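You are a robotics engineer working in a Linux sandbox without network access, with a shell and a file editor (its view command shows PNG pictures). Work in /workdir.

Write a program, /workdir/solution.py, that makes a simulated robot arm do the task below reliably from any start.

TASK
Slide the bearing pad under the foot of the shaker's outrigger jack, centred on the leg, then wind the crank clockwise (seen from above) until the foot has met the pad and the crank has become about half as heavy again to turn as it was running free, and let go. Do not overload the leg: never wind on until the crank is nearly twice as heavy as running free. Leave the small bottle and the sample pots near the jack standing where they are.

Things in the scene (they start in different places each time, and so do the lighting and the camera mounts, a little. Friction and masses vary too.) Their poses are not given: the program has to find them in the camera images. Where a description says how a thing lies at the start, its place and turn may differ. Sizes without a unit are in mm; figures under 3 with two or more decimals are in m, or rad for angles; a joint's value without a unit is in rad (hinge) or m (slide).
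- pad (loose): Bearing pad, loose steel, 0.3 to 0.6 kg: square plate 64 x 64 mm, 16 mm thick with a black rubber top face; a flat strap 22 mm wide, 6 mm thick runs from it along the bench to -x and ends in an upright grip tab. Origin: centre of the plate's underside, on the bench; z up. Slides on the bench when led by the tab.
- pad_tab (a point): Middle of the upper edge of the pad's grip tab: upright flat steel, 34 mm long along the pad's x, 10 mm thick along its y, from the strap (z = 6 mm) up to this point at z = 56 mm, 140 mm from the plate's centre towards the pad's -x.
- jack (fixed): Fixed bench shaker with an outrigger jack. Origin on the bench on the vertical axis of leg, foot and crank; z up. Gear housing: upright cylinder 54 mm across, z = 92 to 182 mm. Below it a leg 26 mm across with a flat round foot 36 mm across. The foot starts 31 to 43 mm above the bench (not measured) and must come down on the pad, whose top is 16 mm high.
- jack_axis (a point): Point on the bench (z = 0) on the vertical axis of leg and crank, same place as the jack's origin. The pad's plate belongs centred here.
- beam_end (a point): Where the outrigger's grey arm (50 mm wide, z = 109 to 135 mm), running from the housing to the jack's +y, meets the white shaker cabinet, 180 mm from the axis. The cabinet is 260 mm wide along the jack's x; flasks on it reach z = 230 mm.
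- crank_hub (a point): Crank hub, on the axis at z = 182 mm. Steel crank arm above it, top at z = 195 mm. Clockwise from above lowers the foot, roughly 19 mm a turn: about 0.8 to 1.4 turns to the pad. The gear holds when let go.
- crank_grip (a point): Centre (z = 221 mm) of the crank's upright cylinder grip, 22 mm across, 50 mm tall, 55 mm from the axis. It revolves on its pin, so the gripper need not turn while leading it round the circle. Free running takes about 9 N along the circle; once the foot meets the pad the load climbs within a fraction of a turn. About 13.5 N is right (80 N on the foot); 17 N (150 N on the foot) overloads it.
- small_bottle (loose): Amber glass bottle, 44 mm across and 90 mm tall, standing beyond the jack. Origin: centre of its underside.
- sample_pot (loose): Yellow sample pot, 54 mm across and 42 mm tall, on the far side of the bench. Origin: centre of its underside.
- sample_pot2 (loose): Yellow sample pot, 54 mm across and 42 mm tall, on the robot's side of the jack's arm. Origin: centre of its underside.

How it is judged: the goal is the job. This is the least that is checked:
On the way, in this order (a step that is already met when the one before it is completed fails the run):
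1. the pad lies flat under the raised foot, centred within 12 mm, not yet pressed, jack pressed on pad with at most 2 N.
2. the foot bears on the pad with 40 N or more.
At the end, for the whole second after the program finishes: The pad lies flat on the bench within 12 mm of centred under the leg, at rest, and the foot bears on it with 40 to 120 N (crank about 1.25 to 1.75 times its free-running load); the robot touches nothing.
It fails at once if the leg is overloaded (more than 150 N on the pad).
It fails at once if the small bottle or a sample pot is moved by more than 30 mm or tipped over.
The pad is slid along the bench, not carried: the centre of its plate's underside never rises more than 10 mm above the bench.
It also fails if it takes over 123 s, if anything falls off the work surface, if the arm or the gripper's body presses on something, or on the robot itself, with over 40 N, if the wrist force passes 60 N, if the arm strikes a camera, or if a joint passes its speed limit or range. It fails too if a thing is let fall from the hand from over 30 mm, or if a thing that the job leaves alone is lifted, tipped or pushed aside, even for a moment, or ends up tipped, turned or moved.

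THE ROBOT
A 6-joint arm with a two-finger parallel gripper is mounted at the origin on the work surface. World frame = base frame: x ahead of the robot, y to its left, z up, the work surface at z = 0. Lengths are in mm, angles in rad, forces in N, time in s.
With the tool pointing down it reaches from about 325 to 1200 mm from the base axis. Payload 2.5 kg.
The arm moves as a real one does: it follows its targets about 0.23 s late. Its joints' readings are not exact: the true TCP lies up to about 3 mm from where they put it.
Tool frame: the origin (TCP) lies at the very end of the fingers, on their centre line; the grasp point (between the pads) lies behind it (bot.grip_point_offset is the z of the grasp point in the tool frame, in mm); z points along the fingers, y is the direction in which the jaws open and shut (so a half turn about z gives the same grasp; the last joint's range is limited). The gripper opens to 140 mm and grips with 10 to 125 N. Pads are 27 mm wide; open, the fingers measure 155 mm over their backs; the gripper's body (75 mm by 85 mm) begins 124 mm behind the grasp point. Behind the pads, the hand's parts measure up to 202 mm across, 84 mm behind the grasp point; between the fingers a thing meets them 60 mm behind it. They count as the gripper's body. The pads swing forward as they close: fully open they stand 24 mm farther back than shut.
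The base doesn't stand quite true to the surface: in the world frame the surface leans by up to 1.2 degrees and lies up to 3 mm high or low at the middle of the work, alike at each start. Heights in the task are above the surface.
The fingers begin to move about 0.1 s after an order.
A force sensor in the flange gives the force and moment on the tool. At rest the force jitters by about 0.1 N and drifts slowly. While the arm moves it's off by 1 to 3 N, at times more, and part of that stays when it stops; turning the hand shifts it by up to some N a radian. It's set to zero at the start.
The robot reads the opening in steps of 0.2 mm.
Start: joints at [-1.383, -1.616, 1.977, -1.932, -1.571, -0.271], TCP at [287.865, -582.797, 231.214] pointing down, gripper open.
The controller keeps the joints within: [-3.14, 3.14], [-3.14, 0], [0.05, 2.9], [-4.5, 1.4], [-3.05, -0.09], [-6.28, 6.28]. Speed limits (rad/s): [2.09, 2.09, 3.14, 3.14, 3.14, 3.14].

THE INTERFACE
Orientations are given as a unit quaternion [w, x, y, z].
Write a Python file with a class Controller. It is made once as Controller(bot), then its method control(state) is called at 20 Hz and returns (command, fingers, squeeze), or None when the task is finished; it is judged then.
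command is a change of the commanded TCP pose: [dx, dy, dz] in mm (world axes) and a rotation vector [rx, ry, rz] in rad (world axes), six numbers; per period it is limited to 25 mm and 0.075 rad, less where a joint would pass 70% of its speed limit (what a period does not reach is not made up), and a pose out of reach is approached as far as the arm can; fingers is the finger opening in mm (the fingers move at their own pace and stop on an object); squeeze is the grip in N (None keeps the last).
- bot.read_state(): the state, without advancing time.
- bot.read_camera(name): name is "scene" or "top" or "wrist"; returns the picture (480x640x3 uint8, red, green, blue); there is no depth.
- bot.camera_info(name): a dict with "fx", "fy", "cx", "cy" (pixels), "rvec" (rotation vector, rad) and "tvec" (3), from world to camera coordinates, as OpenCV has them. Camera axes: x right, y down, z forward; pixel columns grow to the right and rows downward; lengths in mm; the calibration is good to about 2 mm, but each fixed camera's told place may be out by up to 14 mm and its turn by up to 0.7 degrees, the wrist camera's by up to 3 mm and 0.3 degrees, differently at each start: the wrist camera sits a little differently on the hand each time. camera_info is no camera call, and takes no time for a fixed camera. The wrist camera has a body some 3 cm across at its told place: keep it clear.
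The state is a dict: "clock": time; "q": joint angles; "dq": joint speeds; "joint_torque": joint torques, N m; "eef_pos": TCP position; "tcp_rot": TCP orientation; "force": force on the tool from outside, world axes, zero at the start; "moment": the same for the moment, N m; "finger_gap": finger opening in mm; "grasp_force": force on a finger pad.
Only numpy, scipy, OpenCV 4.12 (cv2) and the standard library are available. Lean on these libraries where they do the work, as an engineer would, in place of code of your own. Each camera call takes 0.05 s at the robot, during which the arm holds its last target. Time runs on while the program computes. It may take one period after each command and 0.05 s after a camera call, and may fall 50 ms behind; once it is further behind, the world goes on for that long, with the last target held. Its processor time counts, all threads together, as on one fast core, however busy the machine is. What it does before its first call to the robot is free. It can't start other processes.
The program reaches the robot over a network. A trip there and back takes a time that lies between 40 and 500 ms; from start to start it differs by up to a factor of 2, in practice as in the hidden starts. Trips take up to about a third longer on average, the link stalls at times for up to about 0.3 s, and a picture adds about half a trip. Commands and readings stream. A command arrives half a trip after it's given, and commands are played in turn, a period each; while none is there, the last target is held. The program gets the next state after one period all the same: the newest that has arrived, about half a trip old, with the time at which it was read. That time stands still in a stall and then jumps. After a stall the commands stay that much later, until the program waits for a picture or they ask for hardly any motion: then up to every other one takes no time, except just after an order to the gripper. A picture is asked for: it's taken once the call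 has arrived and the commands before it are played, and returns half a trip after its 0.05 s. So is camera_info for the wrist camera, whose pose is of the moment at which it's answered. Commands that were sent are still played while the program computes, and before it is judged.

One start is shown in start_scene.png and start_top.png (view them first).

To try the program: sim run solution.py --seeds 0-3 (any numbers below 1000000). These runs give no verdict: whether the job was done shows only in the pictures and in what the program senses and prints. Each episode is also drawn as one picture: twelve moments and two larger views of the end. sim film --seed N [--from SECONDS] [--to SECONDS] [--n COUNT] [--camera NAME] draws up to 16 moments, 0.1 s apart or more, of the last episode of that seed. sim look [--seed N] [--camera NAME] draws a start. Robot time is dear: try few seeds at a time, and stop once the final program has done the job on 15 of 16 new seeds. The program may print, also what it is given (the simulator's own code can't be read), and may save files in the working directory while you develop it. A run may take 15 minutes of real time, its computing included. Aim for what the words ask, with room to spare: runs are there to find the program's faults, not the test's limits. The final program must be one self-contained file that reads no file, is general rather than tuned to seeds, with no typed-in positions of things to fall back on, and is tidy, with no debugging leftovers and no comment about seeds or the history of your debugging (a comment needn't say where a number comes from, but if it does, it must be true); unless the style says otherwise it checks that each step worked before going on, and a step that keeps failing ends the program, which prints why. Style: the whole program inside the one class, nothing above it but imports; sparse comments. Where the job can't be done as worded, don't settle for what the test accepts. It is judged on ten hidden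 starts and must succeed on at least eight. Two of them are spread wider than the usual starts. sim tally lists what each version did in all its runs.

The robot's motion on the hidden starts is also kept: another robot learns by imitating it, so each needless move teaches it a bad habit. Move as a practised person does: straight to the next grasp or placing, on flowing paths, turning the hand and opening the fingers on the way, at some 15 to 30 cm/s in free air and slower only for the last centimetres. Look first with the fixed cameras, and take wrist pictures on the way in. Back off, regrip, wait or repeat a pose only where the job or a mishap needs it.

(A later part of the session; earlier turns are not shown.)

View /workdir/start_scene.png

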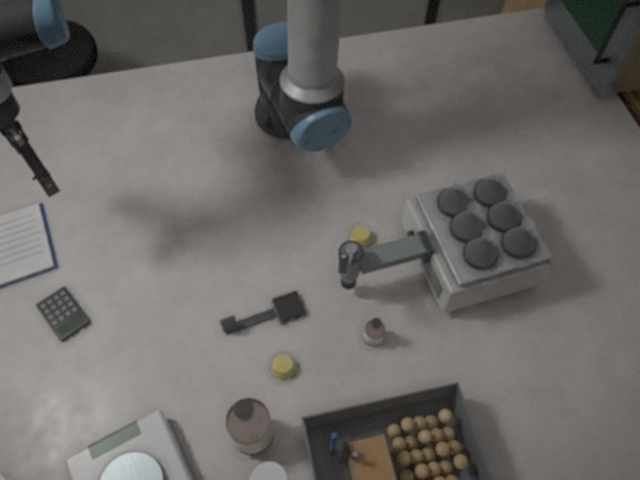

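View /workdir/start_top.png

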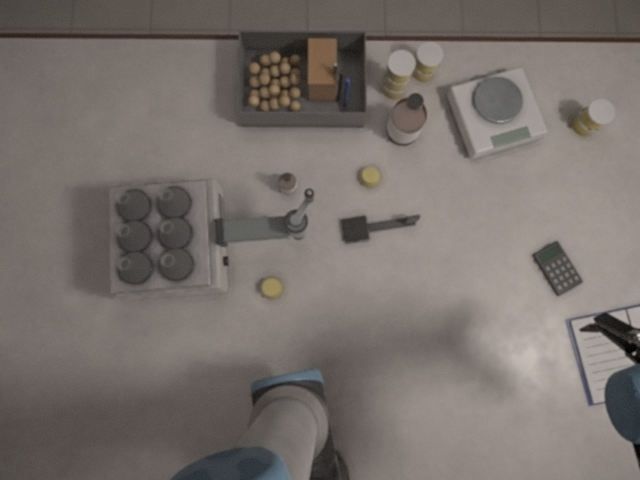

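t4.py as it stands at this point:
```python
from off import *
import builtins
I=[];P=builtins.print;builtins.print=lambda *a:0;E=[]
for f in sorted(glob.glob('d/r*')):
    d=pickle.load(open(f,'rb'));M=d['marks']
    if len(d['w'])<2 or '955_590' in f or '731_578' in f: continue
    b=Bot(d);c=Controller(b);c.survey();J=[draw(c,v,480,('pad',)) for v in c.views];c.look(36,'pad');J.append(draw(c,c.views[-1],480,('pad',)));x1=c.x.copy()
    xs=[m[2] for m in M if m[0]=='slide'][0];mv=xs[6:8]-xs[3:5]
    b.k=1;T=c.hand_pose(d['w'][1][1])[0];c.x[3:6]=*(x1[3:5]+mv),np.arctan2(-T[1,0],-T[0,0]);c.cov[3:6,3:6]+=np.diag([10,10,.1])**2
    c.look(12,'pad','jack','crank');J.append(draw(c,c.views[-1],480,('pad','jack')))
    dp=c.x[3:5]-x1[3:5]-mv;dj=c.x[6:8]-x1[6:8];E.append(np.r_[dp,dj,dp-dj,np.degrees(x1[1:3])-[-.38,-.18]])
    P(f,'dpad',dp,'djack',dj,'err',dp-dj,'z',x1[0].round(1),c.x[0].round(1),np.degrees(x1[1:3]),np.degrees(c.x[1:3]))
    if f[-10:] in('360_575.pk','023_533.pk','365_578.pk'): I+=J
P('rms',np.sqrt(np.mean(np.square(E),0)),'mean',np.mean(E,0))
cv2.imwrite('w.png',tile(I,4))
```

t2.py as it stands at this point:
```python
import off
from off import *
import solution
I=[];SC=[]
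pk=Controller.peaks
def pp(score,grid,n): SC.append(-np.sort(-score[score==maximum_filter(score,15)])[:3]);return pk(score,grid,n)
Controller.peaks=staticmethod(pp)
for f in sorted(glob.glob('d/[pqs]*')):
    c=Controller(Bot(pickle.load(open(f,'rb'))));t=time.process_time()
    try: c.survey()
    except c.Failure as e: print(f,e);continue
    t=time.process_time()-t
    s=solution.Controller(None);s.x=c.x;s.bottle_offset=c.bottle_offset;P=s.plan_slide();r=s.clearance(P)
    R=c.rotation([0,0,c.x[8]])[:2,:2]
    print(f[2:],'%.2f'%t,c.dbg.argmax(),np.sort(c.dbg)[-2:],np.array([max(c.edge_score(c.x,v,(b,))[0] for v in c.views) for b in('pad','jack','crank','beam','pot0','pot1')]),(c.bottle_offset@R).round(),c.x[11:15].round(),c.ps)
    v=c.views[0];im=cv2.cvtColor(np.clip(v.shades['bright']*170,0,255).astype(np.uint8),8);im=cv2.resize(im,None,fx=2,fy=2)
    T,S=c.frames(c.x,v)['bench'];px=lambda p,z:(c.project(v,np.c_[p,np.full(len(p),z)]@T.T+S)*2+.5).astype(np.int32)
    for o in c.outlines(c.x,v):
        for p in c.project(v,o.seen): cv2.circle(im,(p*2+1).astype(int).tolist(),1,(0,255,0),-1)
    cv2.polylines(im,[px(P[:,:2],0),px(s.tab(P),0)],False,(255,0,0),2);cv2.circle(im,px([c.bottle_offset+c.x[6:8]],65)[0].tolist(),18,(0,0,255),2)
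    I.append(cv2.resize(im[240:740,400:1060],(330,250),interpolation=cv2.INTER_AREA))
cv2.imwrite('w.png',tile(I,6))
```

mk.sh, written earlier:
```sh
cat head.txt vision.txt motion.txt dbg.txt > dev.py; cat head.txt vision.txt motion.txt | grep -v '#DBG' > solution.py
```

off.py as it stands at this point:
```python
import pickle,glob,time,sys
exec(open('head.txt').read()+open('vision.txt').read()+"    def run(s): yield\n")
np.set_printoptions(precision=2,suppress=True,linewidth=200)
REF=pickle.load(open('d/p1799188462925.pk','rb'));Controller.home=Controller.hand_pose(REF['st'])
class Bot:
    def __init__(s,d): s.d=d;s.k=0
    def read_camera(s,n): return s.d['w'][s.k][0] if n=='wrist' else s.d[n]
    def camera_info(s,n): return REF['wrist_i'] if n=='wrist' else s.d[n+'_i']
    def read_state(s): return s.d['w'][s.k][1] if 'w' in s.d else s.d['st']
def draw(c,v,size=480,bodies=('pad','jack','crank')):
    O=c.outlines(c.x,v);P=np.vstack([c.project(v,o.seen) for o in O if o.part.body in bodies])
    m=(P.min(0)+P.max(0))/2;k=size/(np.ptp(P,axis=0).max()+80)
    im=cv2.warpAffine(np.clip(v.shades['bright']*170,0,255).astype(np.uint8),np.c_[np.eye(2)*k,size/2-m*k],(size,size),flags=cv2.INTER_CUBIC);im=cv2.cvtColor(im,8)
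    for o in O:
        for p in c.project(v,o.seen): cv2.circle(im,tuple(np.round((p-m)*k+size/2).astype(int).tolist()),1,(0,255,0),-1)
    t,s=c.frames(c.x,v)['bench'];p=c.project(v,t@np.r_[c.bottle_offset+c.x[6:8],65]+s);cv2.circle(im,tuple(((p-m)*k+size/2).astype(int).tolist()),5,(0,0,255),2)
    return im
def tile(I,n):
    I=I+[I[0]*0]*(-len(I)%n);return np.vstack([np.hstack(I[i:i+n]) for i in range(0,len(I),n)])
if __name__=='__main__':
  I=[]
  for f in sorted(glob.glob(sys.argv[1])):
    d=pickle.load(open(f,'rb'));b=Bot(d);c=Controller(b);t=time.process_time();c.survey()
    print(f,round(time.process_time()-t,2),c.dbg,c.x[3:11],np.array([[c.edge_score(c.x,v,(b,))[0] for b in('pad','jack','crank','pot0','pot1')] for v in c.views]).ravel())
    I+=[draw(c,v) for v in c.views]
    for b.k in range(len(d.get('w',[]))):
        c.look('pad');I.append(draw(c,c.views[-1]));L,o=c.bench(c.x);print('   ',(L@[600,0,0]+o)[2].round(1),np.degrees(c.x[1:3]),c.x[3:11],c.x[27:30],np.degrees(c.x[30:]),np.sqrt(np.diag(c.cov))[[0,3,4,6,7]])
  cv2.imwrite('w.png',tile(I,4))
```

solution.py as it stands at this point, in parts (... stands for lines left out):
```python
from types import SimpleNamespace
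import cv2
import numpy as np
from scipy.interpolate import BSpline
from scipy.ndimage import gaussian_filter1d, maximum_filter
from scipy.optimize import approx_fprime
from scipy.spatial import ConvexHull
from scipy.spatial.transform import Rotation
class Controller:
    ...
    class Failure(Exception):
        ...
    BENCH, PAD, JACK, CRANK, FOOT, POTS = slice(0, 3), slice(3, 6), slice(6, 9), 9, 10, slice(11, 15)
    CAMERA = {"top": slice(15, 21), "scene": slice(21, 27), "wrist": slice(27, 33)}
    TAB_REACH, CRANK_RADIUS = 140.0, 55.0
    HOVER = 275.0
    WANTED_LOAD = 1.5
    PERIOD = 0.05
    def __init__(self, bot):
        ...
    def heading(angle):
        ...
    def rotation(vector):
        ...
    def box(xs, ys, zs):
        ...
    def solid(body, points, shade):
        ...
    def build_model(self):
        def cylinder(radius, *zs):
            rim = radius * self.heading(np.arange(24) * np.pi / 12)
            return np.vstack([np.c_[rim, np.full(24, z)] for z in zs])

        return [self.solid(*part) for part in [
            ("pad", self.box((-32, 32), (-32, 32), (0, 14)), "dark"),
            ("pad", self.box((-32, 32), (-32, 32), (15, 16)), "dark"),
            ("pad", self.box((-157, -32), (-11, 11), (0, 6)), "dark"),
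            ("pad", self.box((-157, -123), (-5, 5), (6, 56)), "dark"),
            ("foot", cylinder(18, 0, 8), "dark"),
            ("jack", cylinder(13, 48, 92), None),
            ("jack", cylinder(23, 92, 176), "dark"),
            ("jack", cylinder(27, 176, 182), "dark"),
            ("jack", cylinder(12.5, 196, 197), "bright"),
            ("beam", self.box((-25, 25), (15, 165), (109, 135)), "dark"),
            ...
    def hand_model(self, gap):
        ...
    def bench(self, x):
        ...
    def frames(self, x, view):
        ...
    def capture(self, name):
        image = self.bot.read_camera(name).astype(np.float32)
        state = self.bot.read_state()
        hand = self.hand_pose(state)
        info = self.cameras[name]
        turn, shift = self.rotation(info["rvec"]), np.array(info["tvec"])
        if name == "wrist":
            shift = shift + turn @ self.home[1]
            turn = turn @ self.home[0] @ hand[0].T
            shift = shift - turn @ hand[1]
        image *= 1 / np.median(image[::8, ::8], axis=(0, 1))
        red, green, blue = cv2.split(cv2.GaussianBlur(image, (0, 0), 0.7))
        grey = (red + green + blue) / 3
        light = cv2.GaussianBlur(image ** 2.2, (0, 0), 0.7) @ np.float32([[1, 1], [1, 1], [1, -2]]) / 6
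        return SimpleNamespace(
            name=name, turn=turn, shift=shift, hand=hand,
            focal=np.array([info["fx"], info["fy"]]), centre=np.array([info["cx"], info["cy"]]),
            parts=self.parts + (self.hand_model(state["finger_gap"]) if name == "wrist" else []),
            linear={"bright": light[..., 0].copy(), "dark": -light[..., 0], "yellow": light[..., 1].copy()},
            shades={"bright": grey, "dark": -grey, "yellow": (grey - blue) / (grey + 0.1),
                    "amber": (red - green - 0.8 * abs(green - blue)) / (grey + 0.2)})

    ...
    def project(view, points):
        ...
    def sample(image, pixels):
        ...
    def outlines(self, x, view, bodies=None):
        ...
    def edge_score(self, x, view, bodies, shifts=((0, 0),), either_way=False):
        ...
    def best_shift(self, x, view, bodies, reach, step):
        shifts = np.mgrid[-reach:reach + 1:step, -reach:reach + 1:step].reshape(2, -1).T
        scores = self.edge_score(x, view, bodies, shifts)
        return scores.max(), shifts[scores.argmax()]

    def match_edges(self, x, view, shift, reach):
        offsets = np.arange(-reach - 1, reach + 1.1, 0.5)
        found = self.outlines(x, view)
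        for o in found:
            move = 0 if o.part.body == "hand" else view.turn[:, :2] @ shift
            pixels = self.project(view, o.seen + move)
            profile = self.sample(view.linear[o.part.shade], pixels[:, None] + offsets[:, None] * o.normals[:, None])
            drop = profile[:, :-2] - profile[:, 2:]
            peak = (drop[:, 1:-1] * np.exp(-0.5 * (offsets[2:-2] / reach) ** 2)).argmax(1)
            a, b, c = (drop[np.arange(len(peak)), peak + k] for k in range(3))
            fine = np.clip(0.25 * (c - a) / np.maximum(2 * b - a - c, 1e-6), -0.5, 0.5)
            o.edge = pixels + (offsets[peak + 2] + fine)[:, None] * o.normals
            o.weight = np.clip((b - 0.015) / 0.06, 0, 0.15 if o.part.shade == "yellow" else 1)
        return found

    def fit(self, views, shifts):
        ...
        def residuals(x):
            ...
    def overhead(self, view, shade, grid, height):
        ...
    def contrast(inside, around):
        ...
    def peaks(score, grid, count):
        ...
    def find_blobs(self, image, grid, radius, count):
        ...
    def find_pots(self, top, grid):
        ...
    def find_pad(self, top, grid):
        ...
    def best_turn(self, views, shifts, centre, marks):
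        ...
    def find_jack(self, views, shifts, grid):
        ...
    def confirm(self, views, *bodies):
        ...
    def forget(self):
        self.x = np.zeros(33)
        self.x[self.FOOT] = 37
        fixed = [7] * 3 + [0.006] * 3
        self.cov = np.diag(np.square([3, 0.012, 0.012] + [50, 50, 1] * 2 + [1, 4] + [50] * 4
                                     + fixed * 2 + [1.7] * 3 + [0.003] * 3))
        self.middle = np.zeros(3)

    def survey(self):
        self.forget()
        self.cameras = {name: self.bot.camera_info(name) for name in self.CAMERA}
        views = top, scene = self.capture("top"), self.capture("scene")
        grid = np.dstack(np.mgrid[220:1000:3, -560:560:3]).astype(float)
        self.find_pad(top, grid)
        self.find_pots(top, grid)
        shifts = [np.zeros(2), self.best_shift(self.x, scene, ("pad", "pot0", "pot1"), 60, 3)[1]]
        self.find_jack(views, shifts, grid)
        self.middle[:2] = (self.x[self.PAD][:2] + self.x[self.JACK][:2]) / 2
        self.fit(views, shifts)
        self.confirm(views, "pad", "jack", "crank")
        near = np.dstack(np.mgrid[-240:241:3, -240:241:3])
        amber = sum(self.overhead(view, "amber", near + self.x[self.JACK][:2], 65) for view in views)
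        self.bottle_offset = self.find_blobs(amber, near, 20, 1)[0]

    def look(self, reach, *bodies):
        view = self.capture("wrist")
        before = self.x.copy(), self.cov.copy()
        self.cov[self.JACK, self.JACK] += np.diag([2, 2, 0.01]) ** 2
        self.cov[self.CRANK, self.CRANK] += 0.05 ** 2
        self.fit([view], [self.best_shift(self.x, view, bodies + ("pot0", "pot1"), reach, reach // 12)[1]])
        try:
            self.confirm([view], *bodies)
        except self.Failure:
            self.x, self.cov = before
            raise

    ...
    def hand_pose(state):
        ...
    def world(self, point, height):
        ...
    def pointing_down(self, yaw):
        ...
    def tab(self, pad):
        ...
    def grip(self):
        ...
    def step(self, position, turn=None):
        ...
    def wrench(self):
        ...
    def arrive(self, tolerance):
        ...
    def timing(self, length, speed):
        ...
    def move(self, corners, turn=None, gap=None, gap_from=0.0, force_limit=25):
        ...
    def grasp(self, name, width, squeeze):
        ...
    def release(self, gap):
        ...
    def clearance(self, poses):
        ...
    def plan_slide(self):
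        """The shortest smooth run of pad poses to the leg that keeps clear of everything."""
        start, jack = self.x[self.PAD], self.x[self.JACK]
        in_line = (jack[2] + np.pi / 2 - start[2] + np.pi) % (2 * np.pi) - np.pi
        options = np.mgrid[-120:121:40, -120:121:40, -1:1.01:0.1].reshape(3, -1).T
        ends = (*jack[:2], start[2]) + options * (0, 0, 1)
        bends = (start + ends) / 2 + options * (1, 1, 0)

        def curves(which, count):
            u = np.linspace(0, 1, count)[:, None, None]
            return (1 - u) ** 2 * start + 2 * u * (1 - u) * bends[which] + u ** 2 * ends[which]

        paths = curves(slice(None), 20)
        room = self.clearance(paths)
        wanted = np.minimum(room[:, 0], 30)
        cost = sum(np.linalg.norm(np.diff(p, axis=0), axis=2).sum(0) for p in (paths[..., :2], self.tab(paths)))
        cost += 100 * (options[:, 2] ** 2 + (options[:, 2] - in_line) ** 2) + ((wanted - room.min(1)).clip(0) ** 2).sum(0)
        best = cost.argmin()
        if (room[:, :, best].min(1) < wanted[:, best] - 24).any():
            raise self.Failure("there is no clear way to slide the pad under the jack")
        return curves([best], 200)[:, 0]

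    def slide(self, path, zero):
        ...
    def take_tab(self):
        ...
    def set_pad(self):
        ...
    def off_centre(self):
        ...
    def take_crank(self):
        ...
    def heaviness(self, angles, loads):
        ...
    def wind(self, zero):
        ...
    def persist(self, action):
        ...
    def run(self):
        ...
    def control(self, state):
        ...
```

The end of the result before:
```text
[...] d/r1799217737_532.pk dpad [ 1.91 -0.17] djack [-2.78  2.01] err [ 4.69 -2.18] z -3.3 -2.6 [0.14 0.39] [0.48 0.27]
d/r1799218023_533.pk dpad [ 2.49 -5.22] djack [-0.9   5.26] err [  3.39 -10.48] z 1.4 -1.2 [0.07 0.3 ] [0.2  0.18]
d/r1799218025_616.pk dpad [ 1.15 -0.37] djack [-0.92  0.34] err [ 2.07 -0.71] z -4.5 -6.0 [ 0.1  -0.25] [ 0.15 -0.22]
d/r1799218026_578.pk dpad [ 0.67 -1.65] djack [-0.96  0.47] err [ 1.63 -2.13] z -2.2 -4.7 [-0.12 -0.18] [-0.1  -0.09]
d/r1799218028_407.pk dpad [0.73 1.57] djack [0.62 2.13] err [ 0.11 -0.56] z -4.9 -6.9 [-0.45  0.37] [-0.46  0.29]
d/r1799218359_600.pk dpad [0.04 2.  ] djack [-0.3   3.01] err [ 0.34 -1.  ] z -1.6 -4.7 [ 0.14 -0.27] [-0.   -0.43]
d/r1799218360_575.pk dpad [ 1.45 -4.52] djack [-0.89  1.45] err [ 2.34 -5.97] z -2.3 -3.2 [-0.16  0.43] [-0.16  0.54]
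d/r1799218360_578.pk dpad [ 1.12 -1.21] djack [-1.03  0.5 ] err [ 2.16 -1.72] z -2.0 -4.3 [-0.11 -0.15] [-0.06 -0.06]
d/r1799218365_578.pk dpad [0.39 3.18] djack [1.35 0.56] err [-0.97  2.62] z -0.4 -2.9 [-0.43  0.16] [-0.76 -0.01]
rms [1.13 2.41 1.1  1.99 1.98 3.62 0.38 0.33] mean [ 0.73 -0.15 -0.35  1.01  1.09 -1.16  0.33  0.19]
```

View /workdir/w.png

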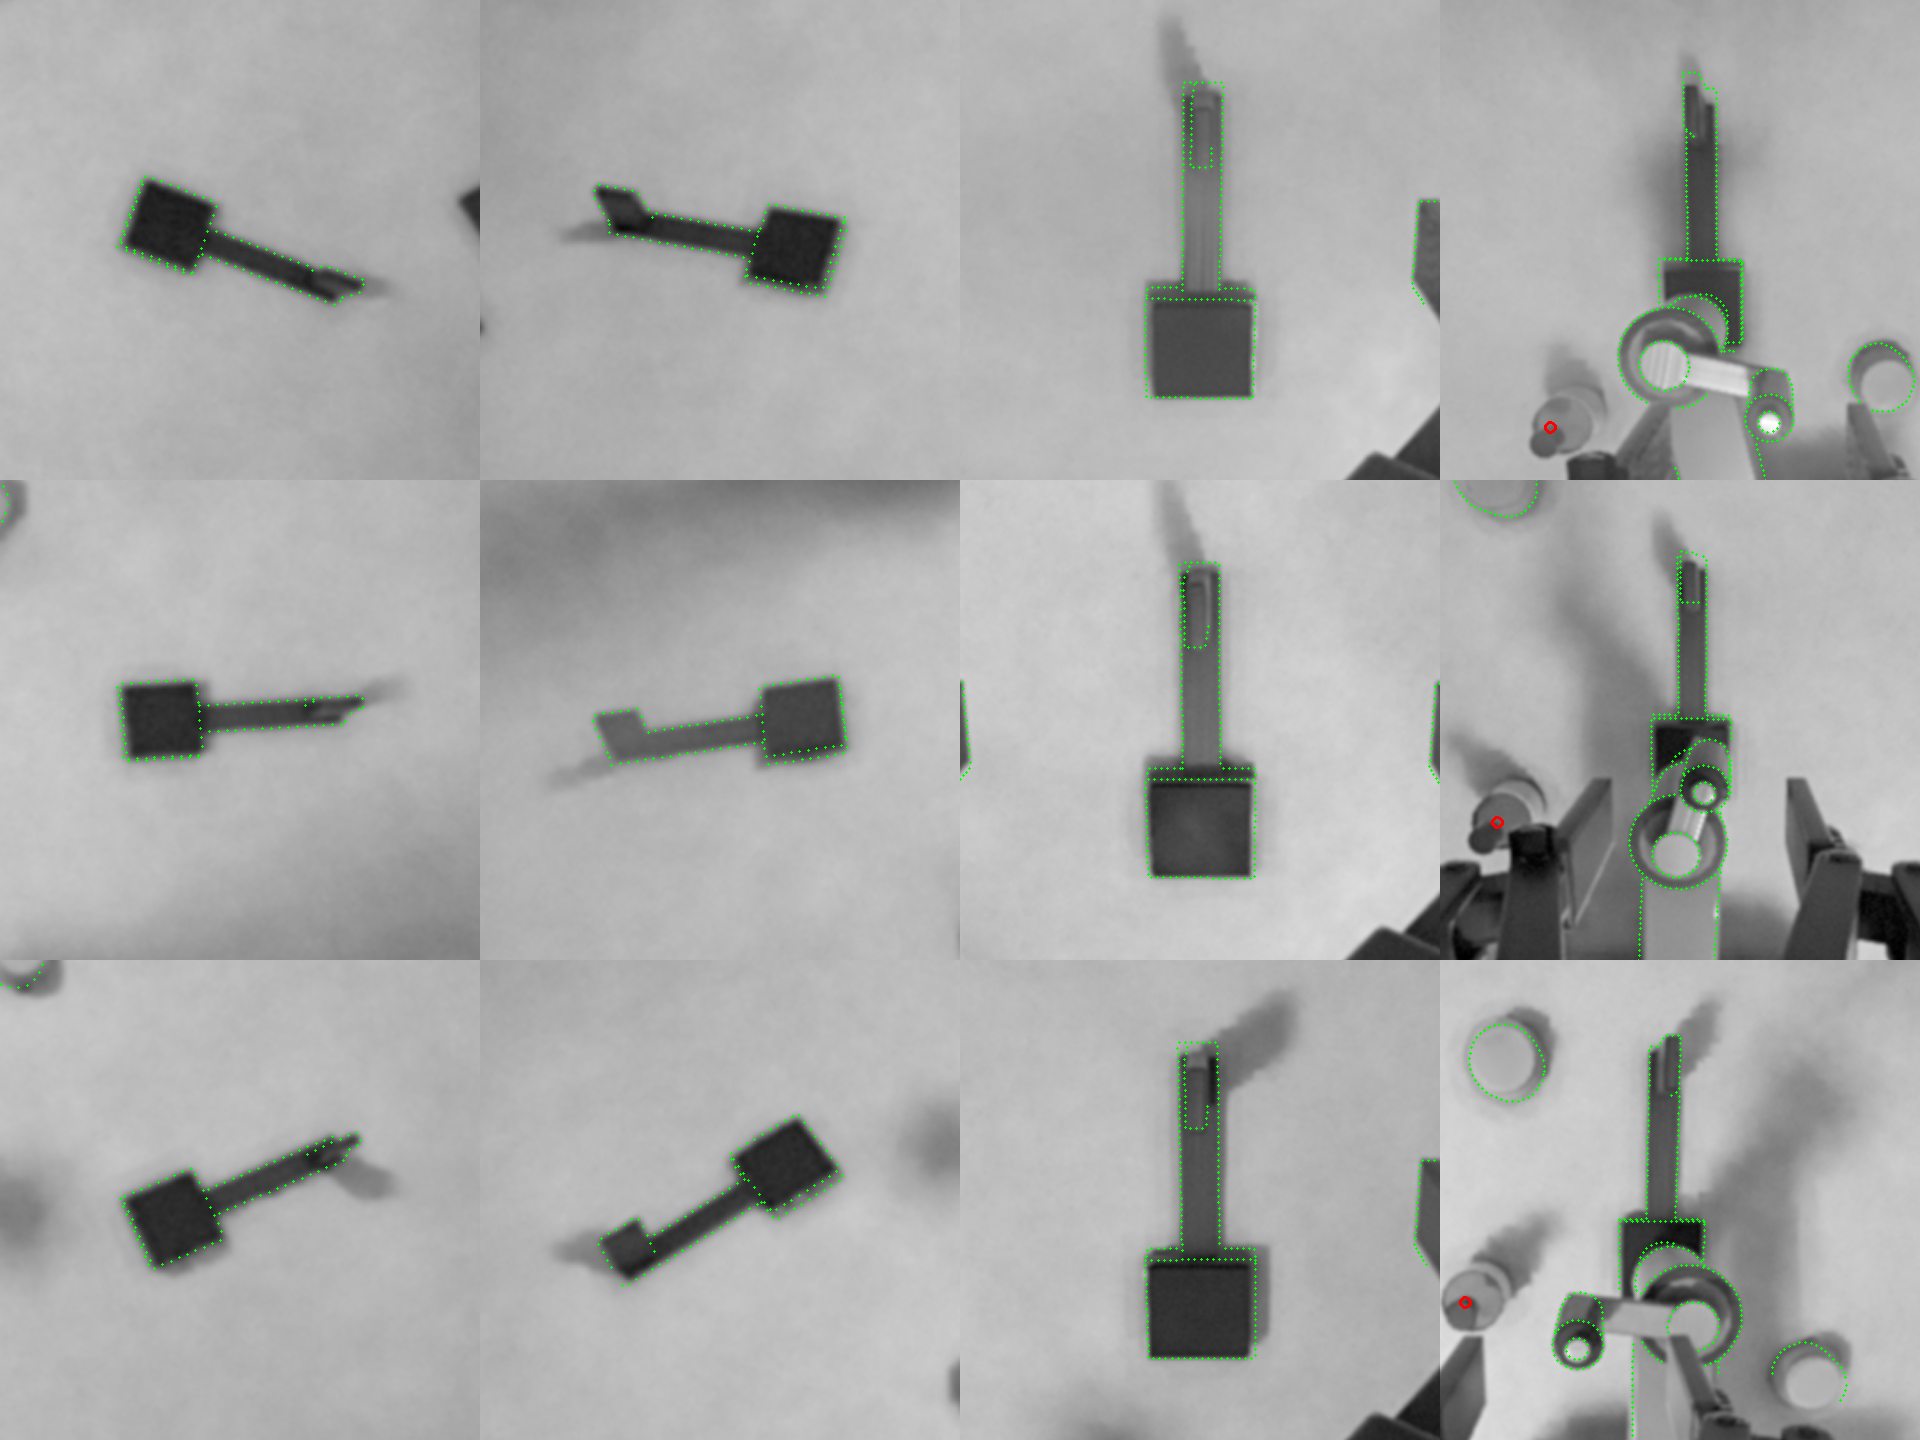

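```bash
cd /workdir; cp vision.txt v0.txt; cat > var.py <<'E'
import sys
s=open('v0.txt').read();o=sys.argv[1]
if 'r' in o:
    s=s.replace('''            peak = (drop[:, 1:-1] * np.exp(''','''            level = 0.03 + abs(profile[:, 1:-3]) if o.part.shade == "dark" else 1
            peak = (drop[:, 1:-1] / level * np.exp(''')
    s=s.replace('''            a, b, c = (drop''','''            peak = np.where(abs(np.arange(len(offsets) - 4) - peak[:, None]) <= 2, drop[:, 1:-1], -np.inf).argmax(1)
            a, b, c = (drop''')
w=''
if 'e' in o: w+='''                o.weight *= np.where(o.points[:, 0] < -156, 4, 1)\n'''
if 'b' in o: w+='''                o.weight *= np.where(o.points[:, 2] < 1, 0.25, 1)\n'''
if w: s=s.replace('''else 1)
        return found''','''else 1)
            if o.part.body == "pad":
'''+w+"        return found")
if 'z' in o: s=s.replace("[3, 0.012, 0.012]","[5, 0.008, 0.008]")
if 's' in o: s=s.replace("(-32, 32), (-32, 32), (15, 16)","(-31, 31), (-31, 31), (15, 16)")
if 'j' in o: s=s.replace("176, 182","177, 183").replace("196, 197","197, 198").replace("250, 251","251, 252").replace("245, 246","246, 248").replace("(109, 135)","(112, 136)")
open('vision.txt','w').write(s)
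E
for v in r eb ebz rebz rebzs ebzs rebzsj ebzsj; do python3 var.py $v; echo $v $(python3 t4.py | tail -1); done
```

```text
r rms [1.42 1.51 1.02 1.45 2.21 1.81 0.39 0.33] mean [ 0.98 0.66 -0.28 0.55 1.25 0.1 0.33 0.17]
eb rms [1.51 1.78 1.22 2.16 2.09 1.43 0.45 0.35] mean [ 0.63 1. -0.63 1.14 1.26 -0.13 0.41 0.18]
ebz rms [1.69 2.37 1.52 2.93 2.38 1.6 0.4 0.29] mean [ 0.59 0.6 -0.82 1.03 1.41 -0.43 0.38 0.18]
rebz rms [1.53 1.61 1.1 1.64 2.32 1.66 0.42 0.28] mean [ 0.95 -0.91 -0.48 -0.47 1.43 -0.44 0.41 0.16]
rebzs rms [1.49 1.93 1.01 1.47 2. 1.73 0.42 0.25] mean [ 0.55 -1.56 -0.49 -0.4 1.04 -1.16 0.4 0.16]
ebzs rms [1.91 3.56 1.57 3.52 2. 1.45 0.4 0.27] mean [ 0.23 -0.02 -0.84 0.81 1.07 -0.83 0.38 0.17]
rebzsj rms [1.43 2.13 1.13 1.44 2.06 1.87 0.37 0.25] mean [ 0.53 -1.73 -0.7 -0.35 1.23 -1.39 0.35 0.18]
ebzsj rms [1.87 3.72 1.77 3.66 2.06 1.54 0.34 0.27] mean [ 0.23 -0.23 -1.07 0.76 1.3 -0.99 0.32 0.19]
```

```bash
cd /workdir; python3 var.py rebz; python3 - <<'E'
s=open('vision.txt').read()
s=s.replace("return scores.max(), shifts[scores.argmax()]","return shifts[scores.argmax()]").replace("60, 3)[1]]","60, 3)]").replace("reach // 12)[1]]","reach // 12)]")
s=s.replace('''            level = 0.03''','''            # Contrast relative to the inside favours a dark part's own edge over its shadow's.
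            level = 0.03''')
s=s.replace('''                o.weight *= np.where(o.points[:, 0] < -156, 4, 1)
                o.weight *= np.where(o.points[:, 2] < 1, 0.25, 1)
''','''                # The short tab end fixes the pad lengthwise; edges on the bench merge with shadows.
                o.weight *= np.where(o.points[:, 0] < -156, 4, 1) * np.where(o.points[:, 2] < 1, 0.25, 1)
''')
s=s.replace('''        if name == "wrist":
''','''        if name == "wrist":
            # Its pose was read at the start and has moved with the hand since.
''')
open('vision.txt','w').write(s)
s=open('motion.txt').read()
s=s.replace(" ** 2) + ((wanted - room"," ** 2)\n        cost += ((wanted - room")
open('motion.txt','w').write(s)
E
sh mk.sh; python3 t4.py; python3 t2.py | awk -F'[' '{print $2,$3,$4}' | awk '{print}' | cut -c1-70 | paste - -
sed 's/ends = (\*jack\[:2\], start\[2\]) + options \* (0, 0, 1)/& + (np.zeros(3) if self.repeating else np.array([6,-9,0]))/' dev.py > fault.py; sim run fault.py --seeds 118
```

```text
d/r1799216955_616.pk dpad [0.99 1.16] djack [-0.31 -1.39] err [1.29 2.55] z -8.8 -7.6 [ 0.1  -0.27] [ 0.29 -0.32]
d/r1799217718_497.pk dpad [-0.25 -1.16] djack [-0.92 -2.43] err [0.68 1.27] z -8.3 -6.8 [-0.04 -0.11] [ 0.09 -0.31]
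d/r1799217719_560.pk dpad [-1.02  1.84] djack [-0.6  0.4] err [-0.41  1.44] z -1.3 -3.5 [-0.04 -0.24] [-0.06 -0.33]
d/r1799217721_679.pk dpad [ 0.1  -3.27] djack [ 0.4  -1.74] err [-0.3  -1.53] z -7.9 -6.3 [-0.08 -0.18] [ 0.03 -0.31]
d/r1799217722_590.pk dpad [-1.05 -0.92] djack [ 1.12 -0.53] err [-2.17 -0.39] z -6.0 -6.6 [0.27 0.15] [0.21 0.02]
d/r1799217737_532.pk dpad [ 1.57 -1.17] djack [-2.12  1.68] err [ 3.69 -2.85] z -5.0 -3.5 [0.08 0.27] [0.55 0.15]
d/r1799218023_533.pk dpad [ 1.63 -0.17] djack [-1.76  2.6 ] err [ 3.39 -2.77] z -3.4 -3.0 [0.14 0.23] [0.46 0.08]
d/r1799218025_616.pk dpad [ 1.25 -1.17] djack [-0.85 -0.74] err [ 2.1  -0.43] z -7.4 -8.1 [ 0.05 -0.22] [ 0.14 -0.18]
d/r1799218026_578.pk dpad [ 2.61 -0.18] djack [-0.89  0.25] err [ 3.5  -0.43] z -5.2 -7.7 [-0.   -0.17] [ 0.02 -0.17]
d/r1799218028_407.pk dpad [ 0.39 -1.05] djack [-0.17  1.17] err [ 0.56 -2.22] z -6.6 -7.8 [-0.14  0.06] [-0.1   0.02]
d/r1799218359_600.pk dpad [ 0.17 -2.08] djack [ 0.49 -0.84] err [-0.32 -1.25] z -7.2 -7.1 [ 0.13 -0.25] [ 0.13 -0.53]
d/r1799218360_575.pk dpad [ 1.93 -2.07] djack [-1.3  -0.75] err [ 3.24 -1.32] z -7.0 -6.9 [0.07 0.45] [0.14 0.54]
d/r1799218360_578.pk dpad [ 2.7  -0.07] djack [-1.18 -0.7 ] err [3.88 0.64] z -5.8 -6.3 [-0.01 -0.08] [ 0.07 -0.14]
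d/r1799218365_578.pk dpad [ 2.21 -2.47] djack [ 1.33 -3.59] err [0.88 1.12] z -9.5 -7.3 [-0.14  0.16] [-0.11  0.16]
rms [1.53 1.61 1.1  1.64 2.32 1.66 0.42 0.28] mean [ 0.95 -0.91 -0.48 -0.47  1.43 -0.44  0.41  0.16]
1.17 2.34]  0.97 0.71 0.78 0.15 0.56 0.58]  135.  13.] 	1.15 2.6 ]  0.94 0.65 0.79 0.3  0.48 0.48]  118.  53.] 
1.53 2.7 ]  0.95 0.74 0.81 0.09 0.5  0.59]  124.  25.] 	0.98 2.65]  0.96 0.89 0.77 0.15 0.49 0.54]  139.  22.] 
0.94 2.98]  0.96 0.8  0.73 0.35 0.51 0.56]  132.  10.] 	1.29 2.93]  0.95 0.8  0.86 0.22 0.52 0.57]  134.  22.] 
0.92 3.19]  0.96 0.78 0.9  0.37 0.47 0.54]  132.  25.] 	1.03 3.37]  0.94 0.76 0.81 0.42 0.43 0.5 ]  145.  -1.] 
1.1  2.98]  0.97 0.86 0.84 0.38 0.35 0.5 ]  137.  38.] 	1.02 2.76]  0.93 0.75 0.89 0.31 0.54 0.51]  128.  33.] 
1.14 2.29]  0.93 0.74 0.86 0.14 0.53 0.48]  120.   0.] 	0.95 3.07]  0.96 0.8  0.92 0.51 0.36 0.48]  129.   5.] 
1.41 2.63]  0.97 0.87 0.91 0.13 0.39 0.54]  144.  25.] 	1.05 2.93]  0.97 0.71 0.92 0.26 0.56 0.57]  133.  43.] 
1.04 2.99]  0.94 0.78 0.84 0.29 0.51 0.48]  131.  38.] 	1.16 3.2 ]  0.95 0.74 0.92 0.25 0.52 0.54]  143.  25.] 
0.98 3.26]  0.97 0.69 0.89 0.42 0.49 0.51]  130.  -2.] 	1.07 3.38]  0.98 0.75 0.91 0.52 0.55 0.61]  138.  43.] 
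1.05 2.82]  0.97 0.76 0.94 0.34 0.55 0.58]  145.   6.] 	1.16 2.52]   0.96  0.82  0.89 -0.08  0.54  0.56]  123.  51.] 
1.16 3.01]  0.98 0.71 0.88 0.24 0.6  0.61]  127.   1.] 	1.37 3.02]  0.95 0.75 0.9  0.44 0.52 0.54]  140.  21.] 
1.15 3.3 ]  0.97 0.79 0.84 0.34 0.48 0.48]  142.   3.] 	1.   3.07]  0.98 0.76 0.87 0.32 0.59 0.54]  133.  34.] 
0.92 2.83]   0.94  0.9   0.88 -0.04  0.56  0.54]  124.  31.] 	0.99 3.21]  0.95 0.7  0.8  0.21 0.48 0.52]  137.  12.] 
1.3  3.09]  0.95 0.91 0.78 0.58 0.42 0.52]  133.  25.] 	0.91 2.95]  0.94 0.92 0.84 0.11 0.46 0.56]  153.  56.] 
0.97 2.35]   0.95  0.84  0.84 -0.01  0.53  0.51]  130.  47.] 	1.09 2.33]  0.95 0.65 0.84 0.1  0.51 0.37]  144.  35.] 
1.94 2.95]  0.92 0.6  0.81 0.59 0.45 0.61]  129.  -2.] 	1.16 3.02]  0.97 0.77 0.88 0.32 0.48 0.57]  147.   9.] 
1.3  3.32]  0.93 0.77 0.9  0.38 0.49 0.54]  131.  16.] 	1.25 3.04]  0.95 0.84 0.91 0.56 0.53 0.5 ]  148.  52.] 
1.08 2.84]  0.93 0.77 0.82 0.32 0.48 0.53]  147.  32.] 	1.03 2.94]  0.96 0.91 0.92 0.18 0.5  0.56]  131.  45.] 
1.2 2.5]  0.92 0.76 0.9  0.15 0.45 0.49]  147.   9.] 	0.94 3.47]  0.98 0.76 0.94 0.55 0.58 0.58]  127.  55.] 
0.97 3.04]  0.95 0.76 0.74 0.56 0.56 0.45]  126.   0.] 	1.07 3.25]  0.93 0.83 0.9  0.6  0.57 0.45]  130.  52.] 
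1.03 2.96]  0.96 0.86 0.85 0.2  0.46 0.54]  134.  44.] 	1.09 3.33]  0.96 0.82 0.93 0.54 0.54 0.51]  150.  -1.] 
seed 118: ran (33.37 s, 0.62 s of it while the program computed)
  peaks (forces smoothed over 0.04 s; joint_speed as a share of its limit): {'wrist_N': 16.03, 'joint_speed': 0.34}
  printed:
      0.0 go pad-jack [ -66.73 -371.77] jack [574.53 109.81   6.18   4.33  36.06] z -2.4 [-0.07  0.15] cam [0. 0. 0.]
       scores [0.84]
      3.3 descend pad-jack [ -65.49 -372.03] jack [585.01 110.22   6.18   4.32  35.14] z -5.7 [0.05 0.43] cam [-1.34 -0.36  0.48]
      5.2 grasp
      5.7 slide
    plan [ 0.   0.  -0.1] 40.36011954370697
       scores [0.9  0.83 0.88]
    Trying again: the pad lies 13 mm off the leg's axis.
       scores [0.83]
     13.5 descend pad-jack [  7.59 -11.29] jack [584.96 110.31   6.15   4.29  35.31] z -7.5 [-0.04  0.36] cam [-0.93 -0.67  0.58]
     15.8 grasp
     16.2 slide
    plan [0. 0. 0.] 32.21275274527406
       scores [0.88 0.83 0.82]
     19.6 descend pad-jack [ 2.86 -0.89] jack [583.84 110.19   6.14   4.32  35.23] z -7.8 [-0.01  0.38] cam [-0.92 -0.79  0.61]
     21.3 grasp
     21.8 wind
     30.5 release
    Done: pad 3.0 mm off centre, 1.22 turns, crank at 1.47 times its free-running load.
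    d/r1799218667_574.pk
seed 118 drawn, picture: /workdir/pics/film_59_118.png
1 run
```

```bash
cd /workdir; grep -n -i -E 'dbg|seed|mark\(|pickle|open\(' solution.py; awk 'length>120' solution.py; sim run solution.py --seeds 2000-2007 | grep -v drawn; sim run solution.py --seeds 2008-2015| grep -v drawn; python3 - <<'E'
import cv2,glob,numpy as np
I=[cv2.resize(cv2.imread(glob.glob('/workdir/pics/film_*_%d.png'%s)[0])[675:1030,80:520],(480,388)) for s in range(2000,2016)]
cv2.imwrite('/workdir/w.png',np.vstack([np.hstack(I[i:i+4]) for i in range(0,16,4)]))
E
sim tally
```

View /workdir/w.png

```text
seed 2000: ran (26.62 s, 0.45 s of it while the program computed)
  peaks (forces smoothed over 0.04 s; joint_speed as a share of its limit): {'wrist_N': 16.83, 'joint_speed': 0.22}
  printed:
    Done: pad 1.3 mm off centre, 1.15 turns, crank at 1.47 times its free-running load.
seed 2001: ran (24.62 s, 0.46 s of it while the program computed)
  peaks (forces smoothed over 0.04 s; joint_speed as a share of its limit): {'wrist_N': 13.98, 'joint_speed': 0.32}
  printed:
    Done: pad 2.5 mm off centre, 1.28 turns, crank at 1.47 times its free-running load.
seed 2002: ran (25.72 s, 0.47 s of it while the program computed)
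  peaks (forces smoothed over 0.04 s; joint_speed as a share of its limit): {'wrist_N': 14.56, 'joint_speed': 0.23}
  printed:
    Done: pad 4.1 mm off centre, 1.12 turns, crank at 1.47 times its free-running load.
seed 2003: ran (22.17 s, 0.46 s of it while the program computed)
  peaks (forces smoothed over 0.04 s; joint_speed as a share of its limit): {'wrist_N': 13.86, 'joint_speed': 0.34}
  printed:
    Done: pad 0.5 mm off centre, 0.93 turns, crank at 1.47 times its free-running load.
seed 2004: ran (26.22 s, 0.43 s of it while the program computed)
  peaks (forces smoothed over 0.04 s; joint_speed as a share of its limit): {'wrist_N': 13.74, 'joint_speed': 0.38}
  printed:
    Done: pad 1.4 mm off centre, 1.21 turns, crank at 1.47 times its free-running load.
seed 2005: ran (29.95 s, 0.46 s of it while the program computed)
  peaks (forces smoothed over 0.04 s; joint_speed as a share of its limit): {'wrist_N': 16.51, 'joint_speed': 0.33}
  printed:
    Done: pad 1.7 mm off centre, 1.54 turns, crank at 1.47 times its free-running load.
seed 2006: ran (28.91 s, 0.47 s of it while the program computed)
  peaks (forces smoothed over 0.04 s; joint_speed as a share of its limit): {'wrist_N': 17.53, 'joint_speed': 0.21}
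  printed:
    Done: pad 1.5 mm off centre, 1.37 turns, crank at 1.47 times its free-running load.
seed 2007: ran (26.01 s, 0.46 s of it while the program computed)
  peaks (forces smoothed over 0.04 s; joint_speed as a share of its limit): {'wrist_N': 13.76, 'joint_speed': 0.4}
  printed:
    Done: pad 1.8 mm off centre, 1.37 turns, crank at 1.47 times its free-running load.
8 run
seed 2008: ran (26.27 s, 0.47 s of it while the program computed)
  peaks (forces smoothed over 0.04 s; joint_speed as a share of its limit): {'wrist_N': 16.41, 'joint_speed': 0.33}
  printed:
    Done: pad 3.0 mm off centre, 1.40 turns, crank at 1.47 times its free-running load.
seed 2009: ran (26.27 s, 0.46 s of it while the program computed)
  peaks (forces smoothed over 0.04 s; joint_speed as a share of its limit): {'wrist_N': 13.9, 'joint_speed': 0.23}
  printed:
    Done: pad 1.7 mm off centre, 1.35 turns, crank at 1.47 times its free-running load.
seed 2010: ran (23.22 s, 0.47 s of it while the program computed)
  peaks (forces smoothed over 0.04 s; joint_speed as a share of its limit): {'wrist_N': 16.47, 'joint_speed': 0.28}
  printed:
    Done: pad 2.6 mm off centre, 1.02 turns, crank at 1.47 times its free-running load.
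seed 2011: ran (26.2 s, 0.47 s of it while the program computed)
  peaks (forces smoothed over 0.04 s; joint_speed as a share of its limit): {'wrist_N': 13.99, 'joint_speed': 0.47}
  printed:
    Done: pad 0.7 mm off centre, 1.14 turns, crank at 1.47 times its free-running load.
seed 2012: ran (25.39 s, 0.46 s of it while the program computed)
  peaks (forces smoothed over 0.04 s; joint_speed as a share of its limit): {'wrist_N': 14.03, 'joint_speed': 0.34}
  printed:
    Done: pad 1.3 mm off centre, 1.03 turns, crank at 1.47 times its free-running load.
seed 2013: ran (24.51 s, 0.47 s of it while the program computed)
  peaks (forces smoothed over 0.04 s; joint_speed as a share of its limit): {'wrist_N': 14.05, 'joint_speed': 0.26}
  printed:
    Done: pad 3.5 mm off centre, 1.02 turns, crank at 1.47 times its free-running load.
seed 2014: ran (25.13 s, 0.46 s of it while the program computed)
  peaks (forces smoothed over 0.04 s; joint_speed as a share of its limit): {'wrist_N': 15.66, 'joint_speed': 0.23}
  printed:
    Done: pad 3.2 mm off centre, 1.05 turns, crank at 1.47 times its free-running load.
seed 2015: ran (26.15 s, 0.46 s of it while the program computed)
  peaks (forces smoothed over 0.04 s; joint_speed as a share of its limit): {'wrist_N': 13.85, 'joint_speed': 0.46}
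  printed:
    Done: pad 2.5 mm off centre, 1.45 turns, crank at 1.47 times its free-running load.
8 run
version 1, probe.py: 8 runs, on seeds 0-7; peak wrist force 0 N, highest fall 0 mm, largest shift of a thing to be left alone 0 mm
version 2, probe2.py: 4 runs, on seeds 8-11; peak wrist force 1 N, highest fall 0 mm, largest shift of a thing to be left alone 0 mm
version 3, dev.py: 2 runs, on seeds 1-2; peak wrist force 15 N, highest fall 0 mm, largest shift of a thing to be left alone 0 mm
version 4, probe.py: 30 runs, on seeds 100-129; peak wrist force 0 N, highest fall 0 mm, largest shift of a thing to be left alone 0 mm
version 5, dev.py: 6 runs, on seeds 0,2,8-10,106; peak wrist force 15 N, highest fall 0 mm, largest shift of a thing to be left alone 0 mm
version 6, dev.py: 4 runs, on seeds 1,10-11,106; peak wrist force 14 N, highest fall 0 mm, largest shift of a thing to be left alone 0 mm
version 7, dev.py: 4 runs, on seeds 3,10,111,118; peak wrist force 17 N, highest fall 0 mm, largest shift of a thing to be left alone 0 mm
version 8, fault.py: 1 runs, on seeds 118; peak wrist force 16 N, highest fall 0 mm, largest shift of a thing to be left alone 0 mm
version 9, solution.py as it stands: 16 runs, on seeds 2000-2015; peak wrist force 18 N, highest fall 0 mm, largest shift of a thing to be left alone 0 mm
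```

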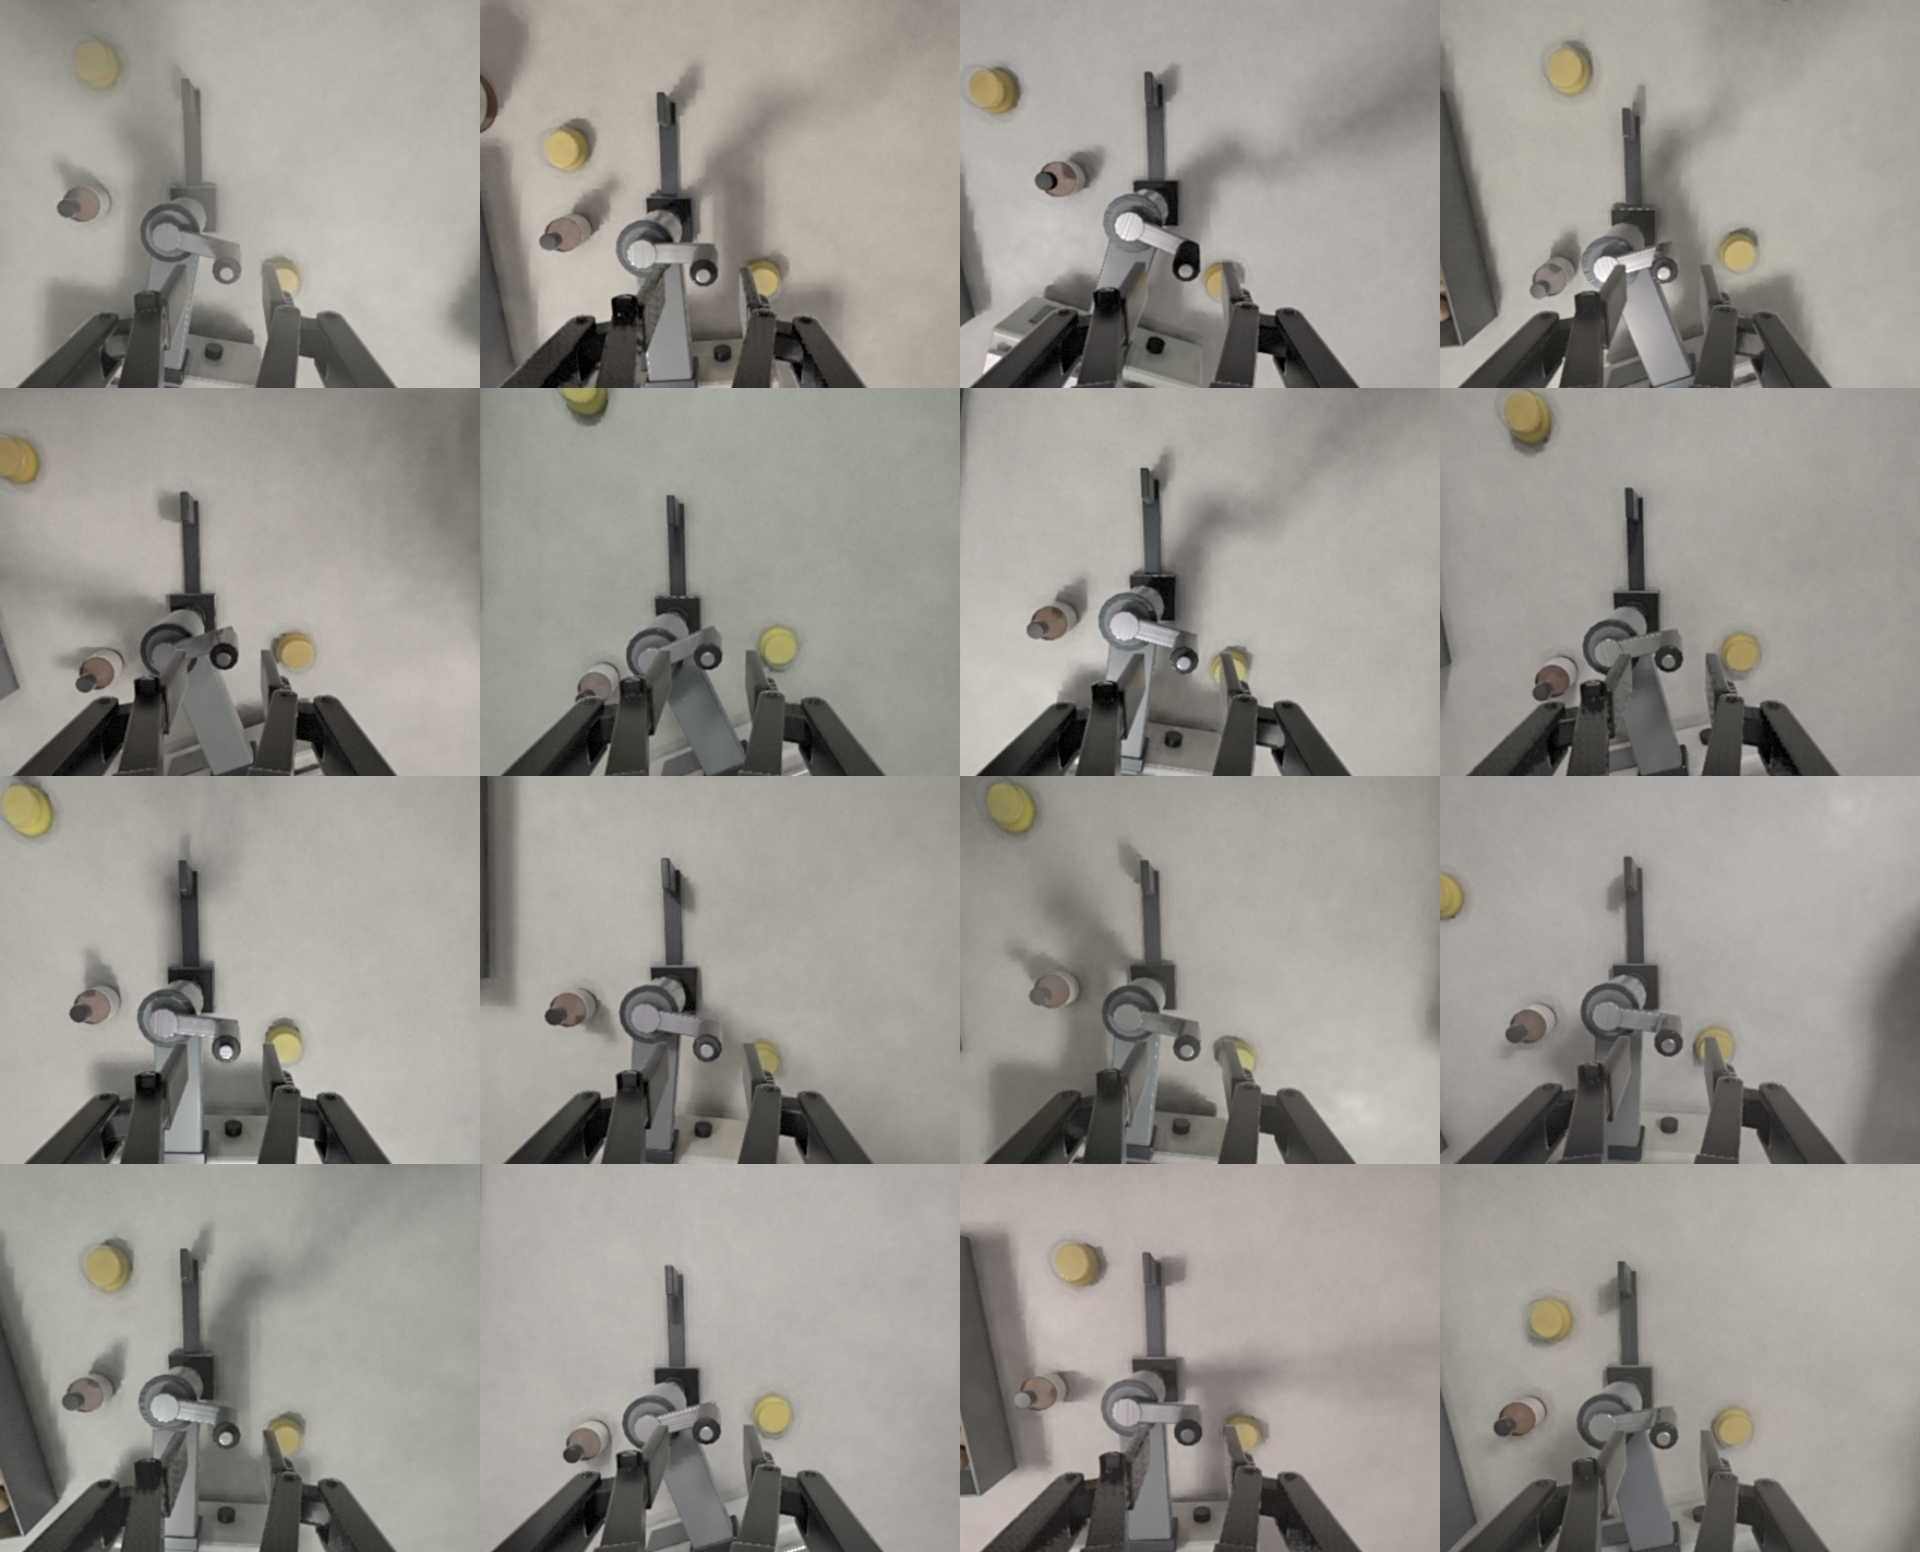

